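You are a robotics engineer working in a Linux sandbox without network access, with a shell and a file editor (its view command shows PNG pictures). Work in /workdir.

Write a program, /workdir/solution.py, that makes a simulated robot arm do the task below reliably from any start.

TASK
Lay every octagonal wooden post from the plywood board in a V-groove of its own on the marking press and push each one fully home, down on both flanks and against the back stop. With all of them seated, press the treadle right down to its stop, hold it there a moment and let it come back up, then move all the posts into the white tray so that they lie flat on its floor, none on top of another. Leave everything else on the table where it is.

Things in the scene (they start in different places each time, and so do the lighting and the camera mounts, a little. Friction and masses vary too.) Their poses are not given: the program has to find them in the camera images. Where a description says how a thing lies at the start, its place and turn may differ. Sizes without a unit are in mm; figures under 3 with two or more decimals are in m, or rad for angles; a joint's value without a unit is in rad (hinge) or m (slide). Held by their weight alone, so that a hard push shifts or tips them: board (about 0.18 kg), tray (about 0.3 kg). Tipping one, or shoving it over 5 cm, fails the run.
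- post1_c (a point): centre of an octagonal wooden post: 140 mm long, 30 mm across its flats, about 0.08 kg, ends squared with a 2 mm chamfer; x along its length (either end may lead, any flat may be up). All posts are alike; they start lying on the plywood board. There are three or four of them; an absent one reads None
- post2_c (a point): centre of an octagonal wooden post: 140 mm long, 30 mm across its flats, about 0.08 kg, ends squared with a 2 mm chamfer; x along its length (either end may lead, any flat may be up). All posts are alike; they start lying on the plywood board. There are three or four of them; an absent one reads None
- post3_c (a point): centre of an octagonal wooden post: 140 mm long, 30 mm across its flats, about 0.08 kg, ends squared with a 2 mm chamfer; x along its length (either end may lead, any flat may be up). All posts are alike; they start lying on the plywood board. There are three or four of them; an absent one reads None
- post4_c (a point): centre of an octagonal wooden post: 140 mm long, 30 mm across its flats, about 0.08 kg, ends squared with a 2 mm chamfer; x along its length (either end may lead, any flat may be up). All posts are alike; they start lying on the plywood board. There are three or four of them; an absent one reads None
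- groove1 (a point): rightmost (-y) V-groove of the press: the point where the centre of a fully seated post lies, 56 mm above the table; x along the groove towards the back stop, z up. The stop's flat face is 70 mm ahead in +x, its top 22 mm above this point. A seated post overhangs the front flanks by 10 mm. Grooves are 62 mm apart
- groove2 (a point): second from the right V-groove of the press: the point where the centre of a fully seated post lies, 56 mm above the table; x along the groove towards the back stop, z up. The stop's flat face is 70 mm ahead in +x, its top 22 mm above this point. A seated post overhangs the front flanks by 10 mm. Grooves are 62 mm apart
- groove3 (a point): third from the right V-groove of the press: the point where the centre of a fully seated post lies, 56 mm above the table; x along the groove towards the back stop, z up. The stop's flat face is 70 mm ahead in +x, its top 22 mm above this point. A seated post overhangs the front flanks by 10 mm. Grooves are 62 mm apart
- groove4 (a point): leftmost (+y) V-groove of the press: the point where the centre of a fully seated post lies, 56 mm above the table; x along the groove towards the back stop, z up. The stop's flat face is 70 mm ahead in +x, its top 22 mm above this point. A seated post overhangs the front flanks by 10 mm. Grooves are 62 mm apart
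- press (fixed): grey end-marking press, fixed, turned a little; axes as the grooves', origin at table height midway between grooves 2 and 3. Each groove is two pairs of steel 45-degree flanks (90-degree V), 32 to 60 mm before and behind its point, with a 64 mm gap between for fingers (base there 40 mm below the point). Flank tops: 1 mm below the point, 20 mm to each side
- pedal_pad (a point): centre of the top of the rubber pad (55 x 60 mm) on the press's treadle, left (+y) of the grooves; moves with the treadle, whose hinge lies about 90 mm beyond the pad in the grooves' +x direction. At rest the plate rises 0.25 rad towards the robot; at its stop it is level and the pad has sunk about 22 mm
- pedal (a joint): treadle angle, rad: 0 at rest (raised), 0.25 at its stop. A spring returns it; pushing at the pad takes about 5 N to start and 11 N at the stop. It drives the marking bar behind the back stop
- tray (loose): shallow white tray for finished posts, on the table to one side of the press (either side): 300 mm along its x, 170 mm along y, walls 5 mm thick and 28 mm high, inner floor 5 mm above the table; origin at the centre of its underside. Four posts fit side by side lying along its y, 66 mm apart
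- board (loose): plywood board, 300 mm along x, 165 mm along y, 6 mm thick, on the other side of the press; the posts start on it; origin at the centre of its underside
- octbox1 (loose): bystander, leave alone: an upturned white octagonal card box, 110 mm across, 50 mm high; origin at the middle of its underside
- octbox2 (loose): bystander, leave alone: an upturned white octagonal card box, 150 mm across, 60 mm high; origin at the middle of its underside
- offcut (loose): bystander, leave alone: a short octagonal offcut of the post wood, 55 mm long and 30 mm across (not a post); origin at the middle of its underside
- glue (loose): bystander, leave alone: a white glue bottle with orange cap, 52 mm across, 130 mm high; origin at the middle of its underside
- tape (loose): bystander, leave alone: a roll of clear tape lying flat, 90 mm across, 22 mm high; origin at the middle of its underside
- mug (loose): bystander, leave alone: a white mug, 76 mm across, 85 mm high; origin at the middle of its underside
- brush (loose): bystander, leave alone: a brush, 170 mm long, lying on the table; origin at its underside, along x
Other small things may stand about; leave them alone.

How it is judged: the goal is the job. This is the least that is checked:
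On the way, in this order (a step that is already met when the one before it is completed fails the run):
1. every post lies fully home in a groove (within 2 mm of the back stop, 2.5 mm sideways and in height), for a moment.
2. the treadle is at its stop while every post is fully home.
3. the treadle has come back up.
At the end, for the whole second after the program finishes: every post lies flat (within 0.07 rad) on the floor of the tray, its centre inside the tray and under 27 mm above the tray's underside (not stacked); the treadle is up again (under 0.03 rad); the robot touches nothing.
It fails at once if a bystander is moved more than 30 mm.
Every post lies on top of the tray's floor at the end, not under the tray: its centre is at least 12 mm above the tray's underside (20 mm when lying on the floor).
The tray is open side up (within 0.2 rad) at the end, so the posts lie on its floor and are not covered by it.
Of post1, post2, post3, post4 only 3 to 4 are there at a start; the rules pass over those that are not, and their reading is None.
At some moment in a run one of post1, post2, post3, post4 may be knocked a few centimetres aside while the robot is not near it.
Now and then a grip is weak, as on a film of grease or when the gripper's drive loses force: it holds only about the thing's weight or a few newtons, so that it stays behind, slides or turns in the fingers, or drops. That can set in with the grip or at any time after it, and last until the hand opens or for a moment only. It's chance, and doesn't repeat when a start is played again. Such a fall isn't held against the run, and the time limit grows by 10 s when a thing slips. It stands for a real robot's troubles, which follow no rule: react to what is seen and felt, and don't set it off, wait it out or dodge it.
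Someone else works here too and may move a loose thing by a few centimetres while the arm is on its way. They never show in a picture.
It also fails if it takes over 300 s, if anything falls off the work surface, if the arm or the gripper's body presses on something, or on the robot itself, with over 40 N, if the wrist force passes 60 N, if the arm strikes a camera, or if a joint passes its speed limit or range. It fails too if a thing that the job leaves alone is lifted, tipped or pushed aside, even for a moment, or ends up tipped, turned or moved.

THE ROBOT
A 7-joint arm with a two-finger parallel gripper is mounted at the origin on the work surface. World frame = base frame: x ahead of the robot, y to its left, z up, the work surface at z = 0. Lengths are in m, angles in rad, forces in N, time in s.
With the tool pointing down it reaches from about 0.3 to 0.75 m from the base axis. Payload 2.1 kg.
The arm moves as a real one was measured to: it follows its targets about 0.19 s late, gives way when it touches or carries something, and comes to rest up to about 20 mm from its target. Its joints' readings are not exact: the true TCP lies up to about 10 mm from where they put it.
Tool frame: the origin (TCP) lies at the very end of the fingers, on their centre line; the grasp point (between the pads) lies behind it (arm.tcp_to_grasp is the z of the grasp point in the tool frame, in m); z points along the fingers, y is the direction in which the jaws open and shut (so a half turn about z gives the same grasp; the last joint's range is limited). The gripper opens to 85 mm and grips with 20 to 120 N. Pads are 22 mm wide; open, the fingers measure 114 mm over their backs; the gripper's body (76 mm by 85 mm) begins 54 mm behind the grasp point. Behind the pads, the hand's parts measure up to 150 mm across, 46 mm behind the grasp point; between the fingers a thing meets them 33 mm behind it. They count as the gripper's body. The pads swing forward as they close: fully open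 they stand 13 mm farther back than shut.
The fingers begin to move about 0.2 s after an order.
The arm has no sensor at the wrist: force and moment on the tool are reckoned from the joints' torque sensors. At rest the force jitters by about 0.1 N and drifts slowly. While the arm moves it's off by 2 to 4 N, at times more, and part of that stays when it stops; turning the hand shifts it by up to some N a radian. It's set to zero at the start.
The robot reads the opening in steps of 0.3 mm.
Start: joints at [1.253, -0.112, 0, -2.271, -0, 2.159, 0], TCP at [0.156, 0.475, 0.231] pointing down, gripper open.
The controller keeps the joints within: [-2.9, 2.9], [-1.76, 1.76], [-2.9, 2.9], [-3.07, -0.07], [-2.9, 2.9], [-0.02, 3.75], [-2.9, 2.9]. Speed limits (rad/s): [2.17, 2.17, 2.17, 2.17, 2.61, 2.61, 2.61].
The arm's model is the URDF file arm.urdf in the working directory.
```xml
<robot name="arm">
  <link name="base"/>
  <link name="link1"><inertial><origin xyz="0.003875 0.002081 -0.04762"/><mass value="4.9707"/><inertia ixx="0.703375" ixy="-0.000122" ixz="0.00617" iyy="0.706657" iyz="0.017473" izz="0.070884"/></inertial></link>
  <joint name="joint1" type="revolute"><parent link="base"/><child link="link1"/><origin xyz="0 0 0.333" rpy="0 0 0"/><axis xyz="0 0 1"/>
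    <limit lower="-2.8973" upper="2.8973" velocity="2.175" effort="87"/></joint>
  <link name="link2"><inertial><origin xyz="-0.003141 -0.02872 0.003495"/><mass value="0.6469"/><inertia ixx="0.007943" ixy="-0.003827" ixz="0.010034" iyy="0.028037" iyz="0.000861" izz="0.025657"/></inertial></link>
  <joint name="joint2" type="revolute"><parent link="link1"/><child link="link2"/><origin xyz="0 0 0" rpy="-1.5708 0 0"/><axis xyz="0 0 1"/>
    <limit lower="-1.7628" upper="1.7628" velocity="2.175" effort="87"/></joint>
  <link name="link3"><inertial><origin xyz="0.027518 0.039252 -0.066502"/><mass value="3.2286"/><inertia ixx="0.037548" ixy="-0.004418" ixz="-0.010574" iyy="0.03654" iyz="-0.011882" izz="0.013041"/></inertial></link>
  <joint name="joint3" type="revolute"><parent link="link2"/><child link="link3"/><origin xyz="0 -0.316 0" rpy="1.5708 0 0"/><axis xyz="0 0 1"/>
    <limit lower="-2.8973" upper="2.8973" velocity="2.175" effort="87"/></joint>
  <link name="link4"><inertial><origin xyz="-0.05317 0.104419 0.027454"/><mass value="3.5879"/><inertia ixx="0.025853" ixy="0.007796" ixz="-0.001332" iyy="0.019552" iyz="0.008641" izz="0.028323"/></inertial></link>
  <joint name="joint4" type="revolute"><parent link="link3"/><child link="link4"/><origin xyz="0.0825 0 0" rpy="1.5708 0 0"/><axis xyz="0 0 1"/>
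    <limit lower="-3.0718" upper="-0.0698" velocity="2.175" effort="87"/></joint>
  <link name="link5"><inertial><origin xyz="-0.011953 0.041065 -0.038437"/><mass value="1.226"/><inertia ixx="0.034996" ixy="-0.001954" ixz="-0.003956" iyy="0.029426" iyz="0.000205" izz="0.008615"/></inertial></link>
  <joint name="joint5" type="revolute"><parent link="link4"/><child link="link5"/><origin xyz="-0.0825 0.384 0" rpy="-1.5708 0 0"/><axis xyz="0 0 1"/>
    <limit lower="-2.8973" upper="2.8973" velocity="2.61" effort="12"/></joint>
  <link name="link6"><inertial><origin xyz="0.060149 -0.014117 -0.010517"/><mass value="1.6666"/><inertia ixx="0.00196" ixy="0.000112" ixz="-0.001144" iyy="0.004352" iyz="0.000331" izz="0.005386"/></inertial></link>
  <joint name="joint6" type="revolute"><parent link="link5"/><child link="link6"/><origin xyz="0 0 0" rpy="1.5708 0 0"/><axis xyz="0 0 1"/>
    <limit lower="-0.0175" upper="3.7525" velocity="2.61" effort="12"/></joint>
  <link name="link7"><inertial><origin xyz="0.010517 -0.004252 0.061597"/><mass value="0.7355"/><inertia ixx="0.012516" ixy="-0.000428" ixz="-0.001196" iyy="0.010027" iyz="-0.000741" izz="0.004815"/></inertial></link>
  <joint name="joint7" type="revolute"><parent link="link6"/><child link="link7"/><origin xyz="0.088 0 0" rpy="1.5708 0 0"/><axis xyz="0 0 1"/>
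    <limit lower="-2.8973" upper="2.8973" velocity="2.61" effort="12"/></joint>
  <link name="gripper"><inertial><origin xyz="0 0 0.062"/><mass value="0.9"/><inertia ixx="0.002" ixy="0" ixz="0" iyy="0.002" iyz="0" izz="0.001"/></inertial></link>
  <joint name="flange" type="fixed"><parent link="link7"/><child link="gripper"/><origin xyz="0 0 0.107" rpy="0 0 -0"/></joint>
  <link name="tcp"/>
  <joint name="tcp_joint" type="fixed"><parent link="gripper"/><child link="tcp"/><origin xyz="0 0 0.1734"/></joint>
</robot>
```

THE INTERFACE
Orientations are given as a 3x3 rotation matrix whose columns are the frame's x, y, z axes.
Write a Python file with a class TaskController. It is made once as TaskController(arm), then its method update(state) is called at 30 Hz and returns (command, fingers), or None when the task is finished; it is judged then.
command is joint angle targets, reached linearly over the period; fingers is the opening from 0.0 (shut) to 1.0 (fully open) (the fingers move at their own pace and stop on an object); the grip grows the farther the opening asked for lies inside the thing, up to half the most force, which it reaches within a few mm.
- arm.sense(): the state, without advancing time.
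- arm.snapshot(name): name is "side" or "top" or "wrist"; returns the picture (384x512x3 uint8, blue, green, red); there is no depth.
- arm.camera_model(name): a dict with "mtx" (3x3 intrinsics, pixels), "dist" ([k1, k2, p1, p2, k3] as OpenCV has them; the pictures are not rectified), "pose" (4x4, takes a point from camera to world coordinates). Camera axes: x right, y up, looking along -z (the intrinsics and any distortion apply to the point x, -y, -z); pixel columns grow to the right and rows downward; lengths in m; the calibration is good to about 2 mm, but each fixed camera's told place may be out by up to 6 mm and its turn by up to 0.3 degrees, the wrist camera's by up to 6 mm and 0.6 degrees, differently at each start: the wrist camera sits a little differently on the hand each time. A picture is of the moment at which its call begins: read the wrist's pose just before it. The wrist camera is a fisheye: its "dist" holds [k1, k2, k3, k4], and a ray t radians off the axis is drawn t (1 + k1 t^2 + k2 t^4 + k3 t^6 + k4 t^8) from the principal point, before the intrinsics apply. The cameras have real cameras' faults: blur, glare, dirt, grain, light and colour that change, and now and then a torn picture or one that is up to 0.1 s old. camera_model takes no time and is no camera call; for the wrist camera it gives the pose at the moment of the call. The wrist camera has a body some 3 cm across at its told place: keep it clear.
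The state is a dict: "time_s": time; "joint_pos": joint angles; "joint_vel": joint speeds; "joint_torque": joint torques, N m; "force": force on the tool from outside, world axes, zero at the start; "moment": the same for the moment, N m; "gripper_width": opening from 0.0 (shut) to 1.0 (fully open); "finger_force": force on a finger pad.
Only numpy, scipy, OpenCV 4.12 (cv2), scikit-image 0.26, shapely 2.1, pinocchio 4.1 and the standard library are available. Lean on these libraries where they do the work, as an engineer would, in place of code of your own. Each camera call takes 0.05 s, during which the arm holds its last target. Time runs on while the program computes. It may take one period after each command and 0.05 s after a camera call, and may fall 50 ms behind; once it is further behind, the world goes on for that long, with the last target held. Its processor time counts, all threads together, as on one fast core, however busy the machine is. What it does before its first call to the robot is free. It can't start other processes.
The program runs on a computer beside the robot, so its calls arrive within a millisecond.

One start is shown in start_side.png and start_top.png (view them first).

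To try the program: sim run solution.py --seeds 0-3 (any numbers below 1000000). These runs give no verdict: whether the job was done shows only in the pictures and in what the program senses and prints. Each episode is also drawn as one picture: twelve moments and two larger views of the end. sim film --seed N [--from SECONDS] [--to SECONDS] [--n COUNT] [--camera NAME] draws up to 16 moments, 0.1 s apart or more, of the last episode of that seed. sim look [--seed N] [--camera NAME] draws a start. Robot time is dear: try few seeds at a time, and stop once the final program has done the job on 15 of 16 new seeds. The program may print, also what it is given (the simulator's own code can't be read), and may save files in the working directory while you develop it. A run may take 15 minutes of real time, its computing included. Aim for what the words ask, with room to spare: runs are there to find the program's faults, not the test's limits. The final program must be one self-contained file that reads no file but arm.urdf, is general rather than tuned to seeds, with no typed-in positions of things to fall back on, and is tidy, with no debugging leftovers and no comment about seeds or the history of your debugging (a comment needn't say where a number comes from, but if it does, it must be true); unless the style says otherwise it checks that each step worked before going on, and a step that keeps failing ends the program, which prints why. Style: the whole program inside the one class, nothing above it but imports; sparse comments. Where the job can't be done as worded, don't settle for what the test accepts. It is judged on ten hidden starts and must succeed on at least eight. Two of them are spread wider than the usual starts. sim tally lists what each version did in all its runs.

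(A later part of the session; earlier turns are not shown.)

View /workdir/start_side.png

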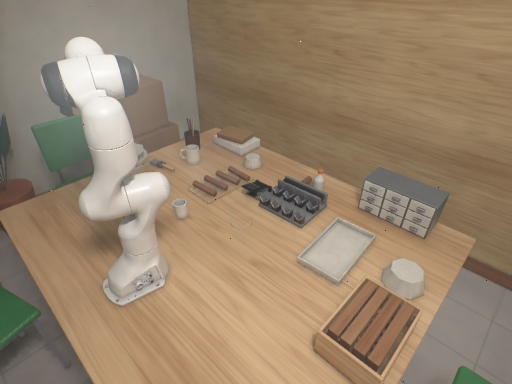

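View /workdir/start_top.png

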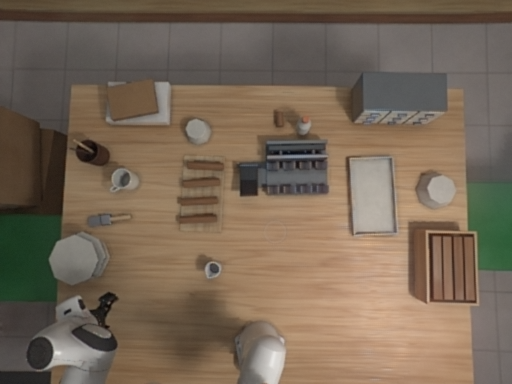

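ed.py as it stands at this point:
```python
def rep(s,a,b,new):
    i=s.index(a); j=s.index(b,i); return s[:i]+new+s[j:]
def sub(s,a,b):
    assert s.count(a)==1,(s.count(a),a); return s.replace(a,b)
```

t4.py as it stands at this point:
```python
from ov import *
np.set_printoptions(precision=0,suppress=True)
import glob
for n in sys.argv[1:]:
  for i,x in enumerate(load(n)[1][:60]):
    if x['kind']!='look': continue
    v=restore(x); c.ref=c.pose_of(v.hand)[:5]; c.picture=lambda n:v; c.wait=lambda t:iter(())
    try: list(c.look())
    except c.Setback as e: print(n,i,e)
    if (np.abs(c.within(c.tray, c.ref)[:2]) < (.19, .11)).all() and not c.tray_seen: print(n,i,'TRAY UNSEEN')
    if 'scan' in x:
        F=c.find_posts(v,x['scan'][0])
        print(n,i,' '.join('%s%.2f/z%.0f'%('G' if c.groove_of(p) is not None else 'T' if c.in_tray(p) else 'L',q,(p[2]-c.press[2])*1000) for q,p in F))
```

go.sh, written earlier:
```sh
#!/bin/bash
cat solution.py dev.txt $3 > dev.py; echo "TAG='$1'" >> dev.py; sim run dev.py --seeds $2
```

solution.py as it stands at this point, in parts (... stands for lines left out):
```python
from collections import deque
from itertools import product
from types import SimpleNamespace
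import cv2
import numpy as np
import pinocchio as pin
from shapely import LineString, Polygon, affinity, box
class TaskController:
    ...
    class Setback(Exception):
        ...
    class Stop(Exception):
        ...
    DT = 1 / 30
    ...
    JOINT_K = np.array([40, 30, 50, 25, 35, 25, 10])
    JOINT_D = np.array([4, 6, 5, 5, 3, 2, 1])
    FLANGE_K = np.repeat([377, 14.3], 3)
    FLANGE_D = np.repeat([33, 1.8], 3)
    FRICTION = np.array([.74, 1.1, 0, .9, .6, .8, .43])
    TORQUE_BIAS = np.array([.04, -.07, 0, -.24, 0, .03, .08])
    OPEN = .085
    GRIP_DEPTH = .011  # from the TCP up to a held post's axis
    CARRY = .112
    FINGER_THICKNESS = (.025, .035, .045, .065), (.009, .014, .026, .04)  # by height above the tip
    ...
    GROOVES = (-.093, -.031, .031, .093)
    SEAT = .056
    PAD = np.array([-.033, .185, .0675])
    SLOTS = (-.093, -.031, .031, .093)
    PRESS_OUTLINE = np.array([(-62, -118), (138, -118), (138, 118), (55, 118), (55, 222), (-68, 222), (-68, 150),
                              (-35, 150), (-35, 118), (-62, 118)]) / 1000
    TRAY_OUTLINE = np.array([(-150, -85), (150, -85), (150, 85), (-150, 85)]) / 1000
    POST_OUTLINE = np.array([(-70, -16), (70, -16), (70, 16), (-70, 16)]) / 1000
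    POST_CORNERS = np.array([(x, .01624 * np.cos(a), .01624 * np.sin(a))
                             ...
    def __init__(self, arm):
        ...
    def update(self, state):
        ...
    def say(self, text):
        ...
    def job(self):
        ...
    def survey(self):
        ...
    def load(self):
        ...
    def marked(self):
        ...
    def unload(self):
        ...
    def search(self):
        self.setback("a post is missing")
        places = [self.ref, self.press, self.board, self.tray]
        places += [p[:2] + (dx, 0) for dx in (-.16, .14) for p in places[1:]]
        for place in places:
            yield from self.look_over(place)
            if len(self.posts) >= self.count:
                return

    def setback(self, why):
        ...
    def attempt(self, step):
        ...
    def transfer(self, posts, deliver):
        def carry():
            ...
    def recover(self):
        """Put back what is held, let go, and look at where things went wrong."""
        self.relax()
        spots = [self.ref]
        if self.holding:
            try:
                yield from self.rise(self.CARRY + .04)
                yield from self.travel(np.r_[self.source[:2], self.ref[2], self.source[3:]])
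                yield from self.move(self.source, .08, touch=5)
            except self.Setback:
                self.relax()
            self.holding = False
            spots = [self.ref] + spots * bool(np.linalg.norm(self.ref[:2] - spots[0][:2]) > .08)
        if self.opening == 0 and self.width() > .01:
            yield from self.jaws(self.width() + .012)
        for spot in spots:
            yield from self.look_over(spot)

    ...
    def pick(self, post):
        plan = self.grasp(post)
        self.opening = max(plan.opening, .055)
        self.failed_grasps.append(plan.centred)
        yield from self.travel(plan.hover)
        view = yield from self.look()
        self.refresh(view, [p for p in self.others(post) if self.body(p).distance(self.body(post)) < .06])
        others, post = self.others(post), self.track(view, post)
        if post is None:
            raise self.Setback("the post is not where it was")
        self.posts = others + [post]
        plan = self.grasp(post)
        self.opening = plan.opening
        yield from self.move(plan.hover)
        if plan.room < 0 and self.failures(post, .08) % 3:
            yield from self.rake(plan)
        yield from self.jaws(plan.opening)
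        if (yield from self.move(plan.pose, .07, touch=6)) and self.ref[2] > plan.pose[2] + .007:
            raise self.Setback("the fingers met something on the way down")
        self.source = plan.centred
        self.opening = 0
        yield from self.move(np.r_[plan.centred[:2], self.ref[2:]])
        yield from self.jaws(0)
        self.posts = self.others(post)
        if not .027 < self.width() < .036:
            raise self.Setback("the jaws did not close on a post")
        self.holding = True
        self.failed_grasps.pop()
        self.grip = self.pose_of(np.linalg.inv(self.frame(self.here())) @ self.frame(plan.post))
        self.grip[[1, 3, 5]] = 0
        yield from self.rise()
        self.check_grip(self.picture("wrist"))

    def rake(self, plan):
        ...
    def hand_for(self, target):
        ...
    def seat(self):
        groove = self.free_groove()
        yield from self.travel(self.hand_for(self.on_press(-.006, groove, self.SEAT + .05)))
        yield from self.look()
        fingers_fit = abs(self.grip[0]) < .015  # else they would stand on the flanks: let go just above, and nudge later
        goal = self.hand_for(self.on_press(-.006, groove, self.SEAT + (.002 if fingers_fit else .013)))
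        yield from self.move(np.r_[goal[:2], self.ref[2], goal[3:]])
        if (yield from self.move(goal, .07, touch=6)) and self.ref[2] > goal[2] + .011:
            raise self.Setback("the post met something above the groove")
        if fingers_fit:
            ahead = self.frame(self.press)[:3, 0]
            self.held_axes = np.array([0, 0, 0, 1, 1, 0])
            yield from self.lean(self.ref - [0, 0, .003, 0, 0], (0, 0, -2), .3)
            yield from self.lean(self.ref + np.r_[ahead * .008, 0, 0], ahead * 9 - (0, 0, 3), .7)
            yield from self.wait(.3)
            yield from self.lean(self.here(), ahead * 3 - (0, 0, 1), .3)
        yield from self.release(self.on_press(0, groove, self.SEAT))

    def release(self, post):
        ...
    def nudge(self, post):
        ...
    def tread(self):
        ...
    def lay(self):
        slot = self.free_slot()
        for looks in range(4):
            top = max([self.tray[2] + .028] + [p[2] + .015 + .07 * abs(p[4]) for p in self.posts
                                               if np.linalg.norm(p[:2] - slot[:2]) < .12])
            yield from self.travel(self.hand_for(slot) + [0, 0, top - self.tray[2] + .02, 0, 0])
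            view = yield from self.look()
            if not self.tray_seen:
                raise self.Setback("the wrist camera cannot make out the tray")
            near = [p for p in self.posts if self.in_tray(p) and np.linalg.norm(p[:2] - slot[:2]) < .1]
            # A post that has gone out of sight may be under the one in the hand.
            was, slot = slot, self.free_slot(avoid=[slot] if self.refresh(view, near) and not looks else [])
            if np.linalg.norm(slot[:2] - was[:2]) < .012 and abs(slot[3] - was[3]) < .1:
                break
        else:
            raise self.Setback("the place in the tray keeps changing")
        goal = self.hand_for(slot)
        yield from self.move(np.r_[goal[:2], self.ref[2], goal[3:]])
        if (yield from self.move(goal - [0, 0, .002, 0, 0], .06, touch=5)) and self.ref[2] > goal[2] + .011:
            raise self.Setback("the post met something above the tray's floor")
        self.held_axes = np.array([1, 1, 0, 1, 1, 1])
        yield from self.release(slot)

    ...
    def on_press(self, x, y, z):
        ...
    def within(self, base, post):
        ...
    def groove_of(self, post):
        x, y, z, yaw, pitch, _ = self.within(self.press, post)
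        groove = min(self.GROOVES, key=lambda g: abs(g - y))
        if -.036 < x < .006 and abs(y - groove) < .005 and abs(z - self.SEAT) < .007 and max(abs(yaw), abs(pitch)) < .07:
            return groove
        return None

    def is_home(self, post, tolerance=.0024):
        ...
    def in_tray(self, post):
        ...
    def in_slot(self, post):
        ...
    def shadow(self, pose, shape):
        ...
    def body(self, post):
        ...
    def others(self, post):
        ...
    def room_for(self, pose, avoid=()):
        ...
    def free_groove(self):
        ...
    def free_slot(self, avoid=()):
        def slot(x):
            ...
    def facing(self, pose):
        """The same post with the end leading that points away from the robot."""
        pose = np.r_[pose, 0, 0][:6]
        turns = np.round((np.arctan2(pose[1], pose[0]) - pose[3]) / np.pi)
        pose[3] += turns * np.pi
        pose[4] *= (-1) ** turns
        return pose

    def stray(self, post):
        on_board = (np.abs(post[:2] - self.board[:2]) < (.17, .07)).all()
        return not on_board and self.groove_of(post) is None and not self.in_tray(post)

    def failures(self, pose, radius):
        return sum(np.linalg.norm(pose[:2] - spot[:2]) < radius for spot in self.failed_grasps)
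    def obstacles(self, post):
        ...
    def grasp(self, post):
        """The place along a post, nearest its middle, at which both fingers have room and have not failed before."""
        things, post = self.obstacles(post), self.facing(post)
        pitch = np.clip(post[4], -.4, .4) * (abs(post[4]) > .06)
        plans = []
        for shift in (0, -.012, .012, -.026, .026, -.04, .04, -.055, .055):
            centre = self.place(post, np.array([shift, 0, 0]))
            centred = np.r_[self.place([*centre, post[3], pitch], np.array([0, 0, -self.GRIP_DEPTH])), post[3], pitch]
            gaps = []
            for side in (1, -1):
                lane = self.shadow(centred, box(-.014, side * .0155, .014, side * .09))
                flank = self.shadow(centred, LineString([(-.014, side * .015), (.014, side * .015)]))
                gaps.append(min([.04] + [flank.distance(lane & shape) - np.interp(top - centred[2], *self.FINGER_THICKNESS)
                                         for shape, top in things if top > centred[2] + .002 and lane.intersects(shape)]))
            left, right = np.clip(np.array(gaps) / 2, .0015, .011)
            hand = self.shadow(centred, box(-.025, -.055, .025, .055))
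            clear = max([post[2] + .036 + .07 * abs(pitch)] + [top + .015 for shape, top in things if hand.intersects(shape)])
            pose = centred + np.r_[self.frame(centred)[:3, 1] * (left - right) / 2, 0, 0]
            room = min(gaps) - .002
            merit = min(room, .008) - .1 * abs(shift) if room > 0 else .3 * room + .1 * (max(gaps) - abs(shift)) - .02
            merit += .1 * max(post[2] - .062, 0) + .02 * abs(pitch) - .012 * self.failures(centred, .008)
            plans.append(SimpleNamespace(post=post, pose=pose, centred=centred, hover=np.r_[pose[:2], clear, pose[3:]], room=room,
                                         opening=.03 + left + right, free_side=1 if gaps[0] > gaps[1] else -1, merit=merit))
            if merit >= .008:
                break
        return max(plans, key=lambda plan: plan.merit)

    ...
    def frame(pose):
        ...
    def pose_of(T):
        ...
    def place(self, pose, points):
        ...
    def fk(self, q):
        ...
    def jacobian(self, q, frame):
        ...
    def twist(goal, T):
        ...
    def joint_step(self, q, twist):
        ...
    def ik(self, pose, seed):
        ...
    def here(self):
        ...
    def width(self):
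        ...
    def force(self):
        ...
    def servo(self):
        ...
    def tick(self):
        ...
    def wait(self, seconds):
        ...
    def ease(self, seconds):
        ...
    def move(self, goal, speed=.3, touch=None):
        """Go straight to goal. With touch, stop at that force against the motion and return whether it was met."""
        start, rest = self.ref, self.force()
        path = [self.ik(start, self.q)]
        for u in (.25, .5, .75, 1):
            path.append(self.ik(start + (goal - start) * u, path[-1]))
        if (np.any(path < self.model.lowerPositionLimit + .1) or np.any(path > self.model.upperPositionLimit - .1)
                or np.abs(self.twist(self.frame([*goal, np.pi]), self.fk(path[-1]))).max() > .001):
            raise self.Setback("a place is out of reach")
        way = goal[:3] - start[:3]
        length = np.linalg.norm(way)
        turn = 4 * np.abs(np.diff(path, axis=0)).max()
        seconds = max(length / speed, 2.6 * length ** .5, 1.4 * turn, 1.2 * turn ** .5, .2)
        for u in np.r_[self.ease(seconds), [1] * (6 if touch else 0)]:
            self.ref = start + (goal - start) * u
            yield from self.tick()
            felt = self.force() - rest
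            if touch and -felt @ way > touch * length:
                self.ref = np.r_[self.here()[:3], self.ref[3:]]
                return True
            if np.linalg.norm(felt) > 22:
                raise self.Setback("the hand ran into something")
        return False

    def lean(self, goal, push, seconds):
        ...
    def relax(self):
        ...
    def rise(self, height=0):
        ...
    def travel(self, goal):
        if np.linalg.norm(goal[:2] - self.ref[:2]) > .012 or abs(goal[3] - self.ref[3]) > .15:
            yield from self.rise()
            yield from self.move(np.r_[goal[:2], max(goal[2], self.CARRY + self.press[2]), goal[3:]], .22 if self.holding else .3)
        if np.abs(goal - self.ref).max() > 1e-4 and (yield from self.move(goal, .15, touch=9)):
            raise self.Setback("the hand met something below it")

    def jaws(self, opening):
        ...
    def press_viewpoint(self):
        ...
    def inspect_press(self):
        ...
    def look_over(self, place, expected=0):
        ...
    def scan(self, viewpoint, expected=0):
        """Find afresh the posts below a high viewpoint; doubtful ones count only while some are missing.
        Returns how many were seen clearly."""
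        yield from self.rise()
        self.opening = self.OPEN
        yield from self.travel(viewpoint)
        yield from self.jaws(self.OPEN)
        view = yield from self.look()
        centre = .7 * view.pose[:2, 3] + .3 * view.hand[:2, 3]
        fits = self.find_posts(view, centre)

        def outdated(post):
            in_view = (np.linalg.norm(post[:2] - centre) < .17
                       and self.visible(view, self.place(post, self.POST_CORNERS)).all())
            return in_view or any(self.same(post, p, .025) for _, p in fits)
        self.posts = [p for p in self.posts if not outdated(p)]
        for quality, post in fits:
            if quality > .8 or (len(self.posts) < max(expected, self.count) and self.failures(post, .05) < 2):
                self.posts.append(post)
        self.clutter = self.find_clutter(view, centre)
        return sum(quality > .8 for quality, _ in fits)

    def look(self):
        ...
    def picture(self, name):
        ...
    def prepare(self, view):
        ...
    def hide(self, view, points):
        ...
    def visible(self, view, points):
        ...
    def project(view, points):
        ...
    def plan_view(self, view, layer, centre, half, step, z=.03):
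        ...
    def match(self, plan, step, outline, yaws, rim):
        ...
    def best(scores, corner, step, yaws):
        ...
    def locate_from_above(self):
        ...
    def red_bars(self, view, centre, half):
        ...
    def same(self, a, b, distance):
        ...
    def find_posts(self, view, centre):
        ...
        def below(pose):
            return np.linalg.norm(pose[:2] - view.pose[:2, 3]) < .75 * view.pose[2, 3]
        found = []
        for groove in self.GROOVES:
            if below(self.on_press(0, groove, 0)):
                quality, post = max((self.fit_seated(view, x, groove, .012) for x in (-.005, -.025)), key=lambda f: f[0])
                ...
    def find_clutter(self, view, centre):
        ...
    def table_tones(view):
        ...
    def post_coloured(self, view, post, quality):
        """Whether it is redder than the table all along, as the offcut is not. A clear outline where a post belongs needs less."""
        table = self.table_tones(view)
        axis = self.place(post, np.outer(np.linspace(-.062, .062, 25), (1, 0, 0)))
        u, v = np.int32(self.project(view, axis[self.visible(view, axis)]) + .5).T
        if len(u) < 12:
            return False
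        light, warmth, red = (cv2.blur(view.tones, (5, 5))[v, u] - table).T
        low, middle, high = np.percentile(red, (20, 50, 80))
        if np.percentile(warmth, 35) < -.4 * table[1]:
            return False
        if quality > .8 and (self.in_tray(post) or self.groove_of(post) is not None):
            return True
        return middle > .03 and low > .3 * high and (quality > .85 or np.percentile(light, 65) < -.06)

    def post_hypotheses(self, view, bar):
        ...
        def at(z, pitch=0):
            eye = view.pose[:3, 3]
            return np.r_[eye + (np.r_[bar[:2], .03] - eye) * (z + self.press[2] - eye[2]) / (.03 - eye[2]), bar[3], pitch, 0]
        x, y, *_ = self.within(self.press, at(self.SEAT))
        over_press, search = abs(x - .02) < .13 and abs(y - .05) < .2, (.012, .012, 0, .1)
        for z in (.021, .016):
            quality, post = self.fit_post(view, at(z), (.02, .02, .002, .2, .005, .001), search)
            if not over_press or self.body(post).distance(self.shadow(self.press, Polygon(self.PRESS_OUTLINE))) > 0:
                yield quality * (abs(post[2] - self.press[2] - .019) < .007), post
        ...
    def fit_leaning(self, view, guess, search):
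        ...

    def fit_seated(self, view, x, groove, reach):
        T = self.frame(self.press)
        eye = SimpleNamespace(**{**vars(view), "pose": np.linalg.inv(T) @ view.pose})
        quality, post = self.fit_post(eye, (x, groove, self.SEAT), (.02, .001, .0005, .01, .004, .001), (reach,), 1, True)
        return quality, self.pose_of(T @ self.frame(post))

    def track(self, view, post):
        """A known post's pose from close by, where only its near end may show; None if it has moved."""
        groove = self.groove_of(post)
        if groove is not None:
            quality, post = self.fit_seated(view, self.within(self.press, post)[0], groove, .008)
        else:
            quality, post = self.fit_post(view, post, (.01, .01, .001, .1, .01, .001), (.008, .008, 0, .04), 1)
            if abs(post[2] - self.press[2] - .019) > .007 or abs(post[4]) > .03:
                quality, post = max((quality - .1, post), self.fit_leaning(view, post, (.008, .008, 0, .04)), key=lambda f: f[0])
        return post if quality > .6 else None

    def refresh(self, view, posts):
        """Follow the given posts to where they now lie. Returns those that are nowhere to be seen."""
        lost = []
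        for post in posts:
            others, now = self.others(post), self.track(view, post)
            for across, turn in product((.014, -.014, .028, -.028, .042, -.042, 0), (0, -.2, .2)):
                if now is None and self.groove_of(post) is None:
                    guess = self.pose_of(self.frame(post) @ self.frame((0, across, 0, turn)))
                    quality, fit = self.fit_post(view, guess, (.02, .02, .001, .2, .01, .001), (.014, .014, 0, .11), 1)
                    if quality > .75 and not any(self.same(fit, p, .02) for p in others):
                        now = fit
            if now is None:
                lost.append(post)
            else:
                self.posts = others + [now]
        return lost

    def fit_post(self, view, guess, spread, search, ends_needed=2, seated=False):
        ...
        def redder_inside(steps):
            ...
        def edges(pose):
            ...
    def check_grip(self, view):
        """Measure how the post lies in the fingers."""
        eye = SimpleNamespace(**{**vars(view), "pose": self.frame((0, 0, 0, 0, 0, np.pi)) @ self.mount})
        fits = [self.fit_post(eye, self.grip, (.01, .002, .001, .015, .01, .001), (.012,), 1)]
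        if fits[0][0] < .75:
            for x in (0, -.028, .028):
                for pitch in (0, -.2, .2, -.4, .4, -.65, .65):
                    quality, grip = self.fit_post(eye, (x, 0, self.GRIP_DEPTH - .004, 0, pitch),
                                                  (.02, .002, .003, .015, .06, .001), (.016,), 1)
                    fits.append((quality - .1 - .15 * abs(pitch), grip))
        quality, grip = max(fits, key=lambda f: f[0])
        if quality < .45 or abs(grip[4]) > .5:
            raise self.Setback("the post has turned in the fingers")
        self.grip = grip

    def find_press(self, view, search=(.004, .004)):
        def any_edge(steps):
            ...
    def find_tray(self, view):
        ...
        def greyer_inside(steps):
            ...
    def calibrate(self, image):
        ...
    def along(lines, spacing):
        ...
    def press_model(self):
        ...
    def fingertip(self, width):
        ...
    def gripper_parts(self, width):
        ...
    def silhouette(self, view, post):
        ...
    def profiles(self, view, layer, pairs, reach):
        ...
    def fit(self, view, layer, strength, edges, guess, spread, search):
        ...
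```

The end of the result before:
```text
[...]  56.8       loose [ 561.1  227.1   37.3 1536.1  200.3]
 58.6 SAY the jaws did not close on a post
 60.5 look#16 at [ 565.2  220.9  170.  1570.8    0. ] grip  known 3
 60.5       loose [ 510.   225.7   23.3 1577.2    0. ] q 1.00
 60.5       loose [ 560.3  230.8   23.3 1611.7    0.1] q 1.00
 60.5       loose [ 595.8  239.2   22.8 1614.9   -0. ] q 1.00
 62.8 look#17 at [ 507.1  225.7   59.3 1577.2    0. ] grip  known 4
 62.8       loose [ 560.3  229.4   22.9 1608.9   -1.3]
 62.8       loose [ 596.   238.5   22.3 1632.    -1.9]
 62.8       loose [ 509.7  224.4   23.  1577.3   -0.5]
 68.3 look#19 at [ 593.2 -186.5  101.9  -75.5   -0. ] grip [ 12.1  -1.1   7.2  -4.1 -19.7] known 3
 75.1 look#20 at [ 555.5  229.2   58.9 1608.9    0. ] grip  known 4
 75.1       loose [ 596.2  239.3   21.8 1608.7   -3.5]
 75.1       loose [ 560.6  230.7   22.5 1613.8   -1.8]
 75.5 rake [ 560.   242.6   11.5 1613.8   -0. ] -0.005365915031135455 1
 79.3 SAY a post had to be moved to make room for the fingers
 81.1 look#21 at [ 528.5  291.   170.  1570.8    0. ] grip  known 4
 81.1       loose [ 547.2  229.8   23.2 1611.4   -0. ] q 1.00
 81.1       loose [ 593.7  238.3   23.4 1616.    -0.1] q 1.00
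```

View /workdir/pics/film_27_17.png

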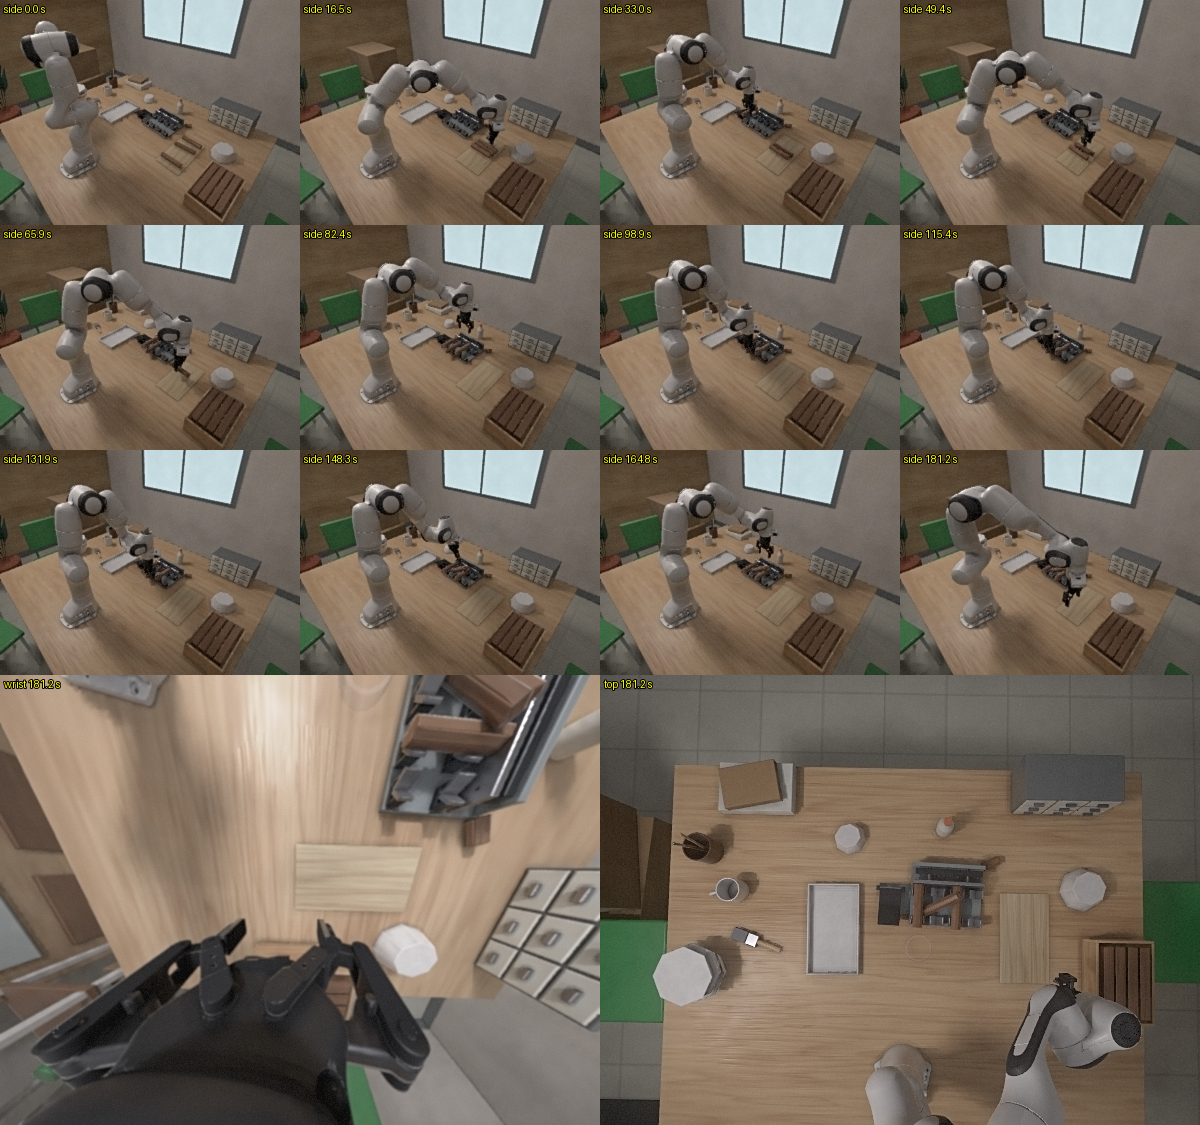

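```bash
cd /workdir; python3 - <<'E'
from ed import *
s=open('solution.py').read()
s=sub(s,"(0, -.012, .012, -.026, .026, -.04, .04, -.055, .055):","(0, -.012, .012, -.025, .025):  # farther out, the post would swing down")
s=sub(s,"if -.036 < x < .006","if -.056 < x < .006")
s=sub(s,"for x in (-.005, -.025)), key","for x in (-.005, -.025, -.045)), key")
s=sub(s,"if np.linalg.norm(felt) > 22:","if min(np.linalg.norm(felt), np.linalg.norm(self.force())) > 22:")
s=sub(s,'''        if (yield from self.move(plan.pose, .07, touch=6)) and''','''        if plan.room < .005:  # shoulder the neighbour aside with the back of a finger
            yield from self.move(plan.pose + (0, 0, self.GRIP_DEPTH + .007, 0, 0), .03, touch=4)
            yield from self.jaws(plan.opening + .018)
            yield from self.jaws(plan.opening + .002)
        if (yield from self.move(plan.pose, .045, touch=6)) and''')
s=sub(s,"self.move(goal, .07, touch=6)","self.move(goal, .05, touch=6)")
s=sub(s,"self.move(goal - [0, 0, .002, 0, 0], .06, touch=5)","self.move(goal - [0, 0, .001, 0, 0], .045, touch=5)")
s=sub(s,"self.move(goal, .15, touch=9)","self.move(goal, .08, touch=9)")
s=sub(s,"self.move(self.source, .08, touch=5)","self.move(self.source, .05, touch=5)")
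s=sub(s,"(self.source[:2], self.ref[2], self.source[3:]])" if False else "self.failures(post, .05) < 2","self.failures(post, .05) < 3")
s=sub(s,"        if quality < .45 or abs(grip[4]) > .5:","        if quality < .5 or abs(grip[4]) > .5 or not self.post_coloured(eye, grip, 1):")
s=sub(s,"if quality > .8 and (self.in_tray(post) or self.groove_of(post) is not None):","if quality > .8 and (self.holding or self.in_tray(post) or self.groove_of(post) is not None):")
s=sub(s,'''        places += [p[:2] + (dx, 0) for dx in (-.16, .14) for p in places[1:]]
''','''        places += [p[:2] - (.16, 0) for p in (self.tray, self.press, self.board)]
        places += [p[:2] + (.14, 0) for p in (self.board, self.press, self.tray)]
''')
s=sub(s,"places = [self.ref, self.press, self.board, self.tray]","places = [self.ref, self.board, self.press, self.tray]")
s=sub(s,'''            yield from self.look_over(place)
            if len(self.posts) >= self.count:
                return
''','''            yield from self.look_over(place)
            if len(self.posts) >= self.count:
                return
        self.failed_grasps.clear()
''')
s=rep(s,"    def track(","    def refresh",'''    def track(self, view, post):
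        """A known post's pose from close by, where only its near end may show; None if it has moved."""
        groove, search = self.groove_of(post), (.008, .008, 0, .04)
        if groove is not None:
            fits = [self.fit_seated(view, self.within(self.press, post)[0], groove, .008)]
        else:
            fits = [self.fit_post(view, post, (.01, .01, .001, .1, .01, .001), search, 1)]
            if fits[0][0] < .7 or not self.on_bench(post):
                quality, leaning = self.fit_leaning(view, post, search)
                fits = [(fits[0][0] - .1, fits[0][1]), (quality - .08, leaning)]
        quality, post = max(fits, key=lambda f: f[0])
        return post if quality > .6 else None

''')
s=sub(s,"                yield quality * (abs(post[2] - self.press[2] - .019) < .007), post","                yield min(quality + .1 * (quality > .74), 1) * self.on_bench(post), post")
s=sub(s,"    def stray(",'''    def on_bench(self, post):
        """Whether a post lies level on the table, the board or the tray's floor."""
        return abs(post[2] - self.press[2] - .019) < .007 and abs(post[4]) < .03

    def stray(''')
open('solution.py','w').write(s)
a=open('adj.txt').read().replace("((P[0],P[1]),(P[-1],P[-2]))","((P[0],P[1]),(P[-1],P[-2]))[:len(P)-2]")
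open('adj.txt','w').write(a)
E
python3 t4.py h_0 h_1 h_2 h_3 g_2 g_0 f_5 f_4 2>&1 | grep -v -E '^\S+ \S+( [GTL](1\.[01].|0\.[89].)/z(56|19|20|21|22|23))*$'; ./go.sh i 18-21 both.txt
```

```text
h_0 5 L1.00/z21 L0.63/z42
h_1 7 L1.00/z22 L0.95/z22 L0.71/z28
h_1 25 
h_2 7 L1.00/z20 L1.00/z21 L1.00/z16 L1.00/z21
h_2 42 T1.00/z21 T1.00/z21 L0.91/z33 L0.85/z59
h_2 43 T1.00/z21 L0.92/z32 L0.92/z59
h_3 19 
h_3 31 the post has turned in the fingers
h_3 37 the post has turned in the fingers
h_3 43 G1.15/z56 G1.14/z56 L0.79/z51
h_3 44 G1.15/z56 G1.14/z56 L0.82/z61
h_3 46 G1.14/z56 G1.09/z56 L0.71/z50
h_3 47 G1.14/z56 G1.07/z56 L0.71/z64
h_3 50 G1.14/z56 G1.12/z56 L0.71/z67
h_3 51 G1.14/z56 G1.07/z56 L0.74/z46
h_3 52 G1.15/z56 G1.07/z56 L0.72/z46
h_3 53 G1.15/z56 G1.07/z56 L0.75/z56
h_3 54 G1.15/z56 G1.07/z56 L0.76/z65
h_3 55 G1.15/z56 G1.07/z56 L0.72/z65
h_3 56 
h_3 57 
h_3 59 
g_2 29 T1.00/z20 L0.89/z24 T0.85/z17
g_2 31 T1.00/z20 L0.88/z32 T0.86/z16
g_2 33 T1.00/z20 L0.86/z32 T0.74/z20
g_2 35 T1.00/z20 L0.86/z32 T0.86/z16
g_2 37 T1.00/z20 T0.90/z16 L0.86/z32
g_2 39 T1.00/z20 L0.86/z32 T0.86/z16
g_2 41 T1.00/z20 L0.86/z32 T0.72/z16
g_2 43 T1.00/z20 L0.86/z32 T0.73/z16
g_2 45 T1.00/z20 L0.86/z33 T0.74/z16
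g_2 47 T1.00/z20 L0.87/z33 T0.84/z20
g_2 49 T1.00/z20 L0.86/z32 T0.70/z16
g_0 6 G1.15/z56 L0.66/z15
f_5 24 
f_5 39 
f_5 40 
f_5 42 
f_5 43 
f_5 45 
f_5 46 
seed 18: ran (119.13 s, 5.0 s of it while the program computed)
  peaks (forces smoothed over 0.04 s; joint_speed as a share of its limit): {'wrist_N': 18.12, 'joint_speed': 0.53}; upsets: ['post2 knocked at 12.6 s']
  printed:
      5.6 s  4 posts found
     16.7 s  TEST pushed together
     22.9 s  a post had to be moved to make room for the fingers
     28.2 s  the fingers met something on the way down
     51.1 s  TEST drop at [541.6 -16.7 115.1 -74.6  -0. ]
     51.6 s  the post slipped from the fingers
     57.9 s  the fingers met something on the way down
     63.3 s  the fingers met something on the way down
     68.8 s  the fingers met something on the way down
     74.2 s  the fingers met something on the way down
     79.4 s  the fingers met something on the way down
     84.9 s  the fingers met something on the way down
     90.4 s  the fingers met something on the way down
     96.0 s  the fingers met something on the way down
    101.5 s  the fingers met something on the way down
    107.0 s  the fingers met something on the way down
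    112.3 s  the fingers met something on the way down
    117.5 s  the fingers met something on the way down
    117.5 s  stopped: too many setbacks, the last: the fingers met something on the way down
    saved i_0
seed 19: ran (146.87 s, 4.91 s of it while the program computed)
  peaks (forces smoothed over 0.04 s; joint_speed as a share of its limit): {'wrist_N': 28.82, 'joint_speed': 0.57}; upsets: ['post4 knocked at 19.5 s']
  printed:
      5.5 s  3 posts found
     15.9 s  TEST pushed together
     18.1 s  the post is not where it was
     23.6 s  the fingers met something on the way down
     29.0 s  the fingers met something on the way down
     37.6 s  a post had to be moved to make room for the fingers
     47.0 s  TEST drop at [ 521.5   24.6  112.4 -165.    -0. ]
     47.6 s  the post slipped from the fingers
     56.5 s  a post had to be moved to make room for the fingers
     83.7 s  nudge [ -5.8 -31.3  56.    0.5  -0.1  -0. ]
     89.5 s  nudge [-6.2 30.9 56.  -3.  -0.1 -0. ]
     94.2 s  nudge [-4.  93.3 56.  -2.4 -0.  -0. ]
    106.1 s  treadle down 23.2 mm under 28.5 N, the last 7 N moved it 0.2 mm
    144.7 s  done: 3 posts marked and in the tray
    saved i_1
seed 20: ran (146.82 s, 4.79 s of it while the program computed)
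  peaks (forces smoothed over 0.04 s; joint_speed as a share of its limit): {'wrist_N': 30.26, 'joint_speed': 0.59}; upsets: ['tray was moved 26 mm at 1.5 s']
  printed:
      5.5 s  3 posts found
     16.1 s  TEST pushed together
     20.2 s  the fingers met something on the way down
     28.5 s  a post had to be moved to make room for the fingers
     49.0 s  the fingers met something on the way down
     57.5 s  a post had to be moved to make room for the fingers
     95.4 s  treadle down 21.6 mm under 29.6 N, the last 7 N moved it 0.2 mm
    106.4 s  TEST drop at [ 336.7  303.    97.3 1573.9   -0. ]
    106.9 s  the post slipped from the fingers
    144.6 s  done: 3 posts marked and in the tray
    saved i_3
seed 21: ran (141.86 s, 5.67 s of it while the program computed)
  peaks (forces smoothed over 0.04 s; joint_speed as a share of its limit): {'wrist_N': 27.95, 'joint_speed': 0.55}; upsets: ['post2 knocked at 53.0 s']
  printed:
      5.8 s  3 posts found
     16.2 s  TEST pushed together
     18.4 s  the post is not where it was
     24.1 s  the fingers met something on the way down
     29.5 s  the fingers met something on the way down
     38.0 s  a post had to be moved to make room for the fingers
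     59.1 s  a post had to be moved to make room for the fingers
     80.4 s  TEST drop at [ 538.7 -175.9  114.9 -270.9   -0. ]
     81.0 s  the post slipped from the fingers
     87.5 s  nudge [ -7.3 -31.2  56.   -1.2  -0.2  -0. ]
    100.7 s  treadle down 23.7 mm under 26.9 N, the last 7 N moved it 0.2 mm
    139.8 s  done: 3 posts marked and in the tray
    saved i_2
seed 18 drawn, picture: /workdir/pics/film_31_18.png
seed 19 drawn, picture: /workdir/pics/film_31_19.png
seed 20 drawn, picture: /workdir/pics/film_31_20.png
seed 21 drawn, picture: /workdir/pics/film_31_21.png
4 run
```

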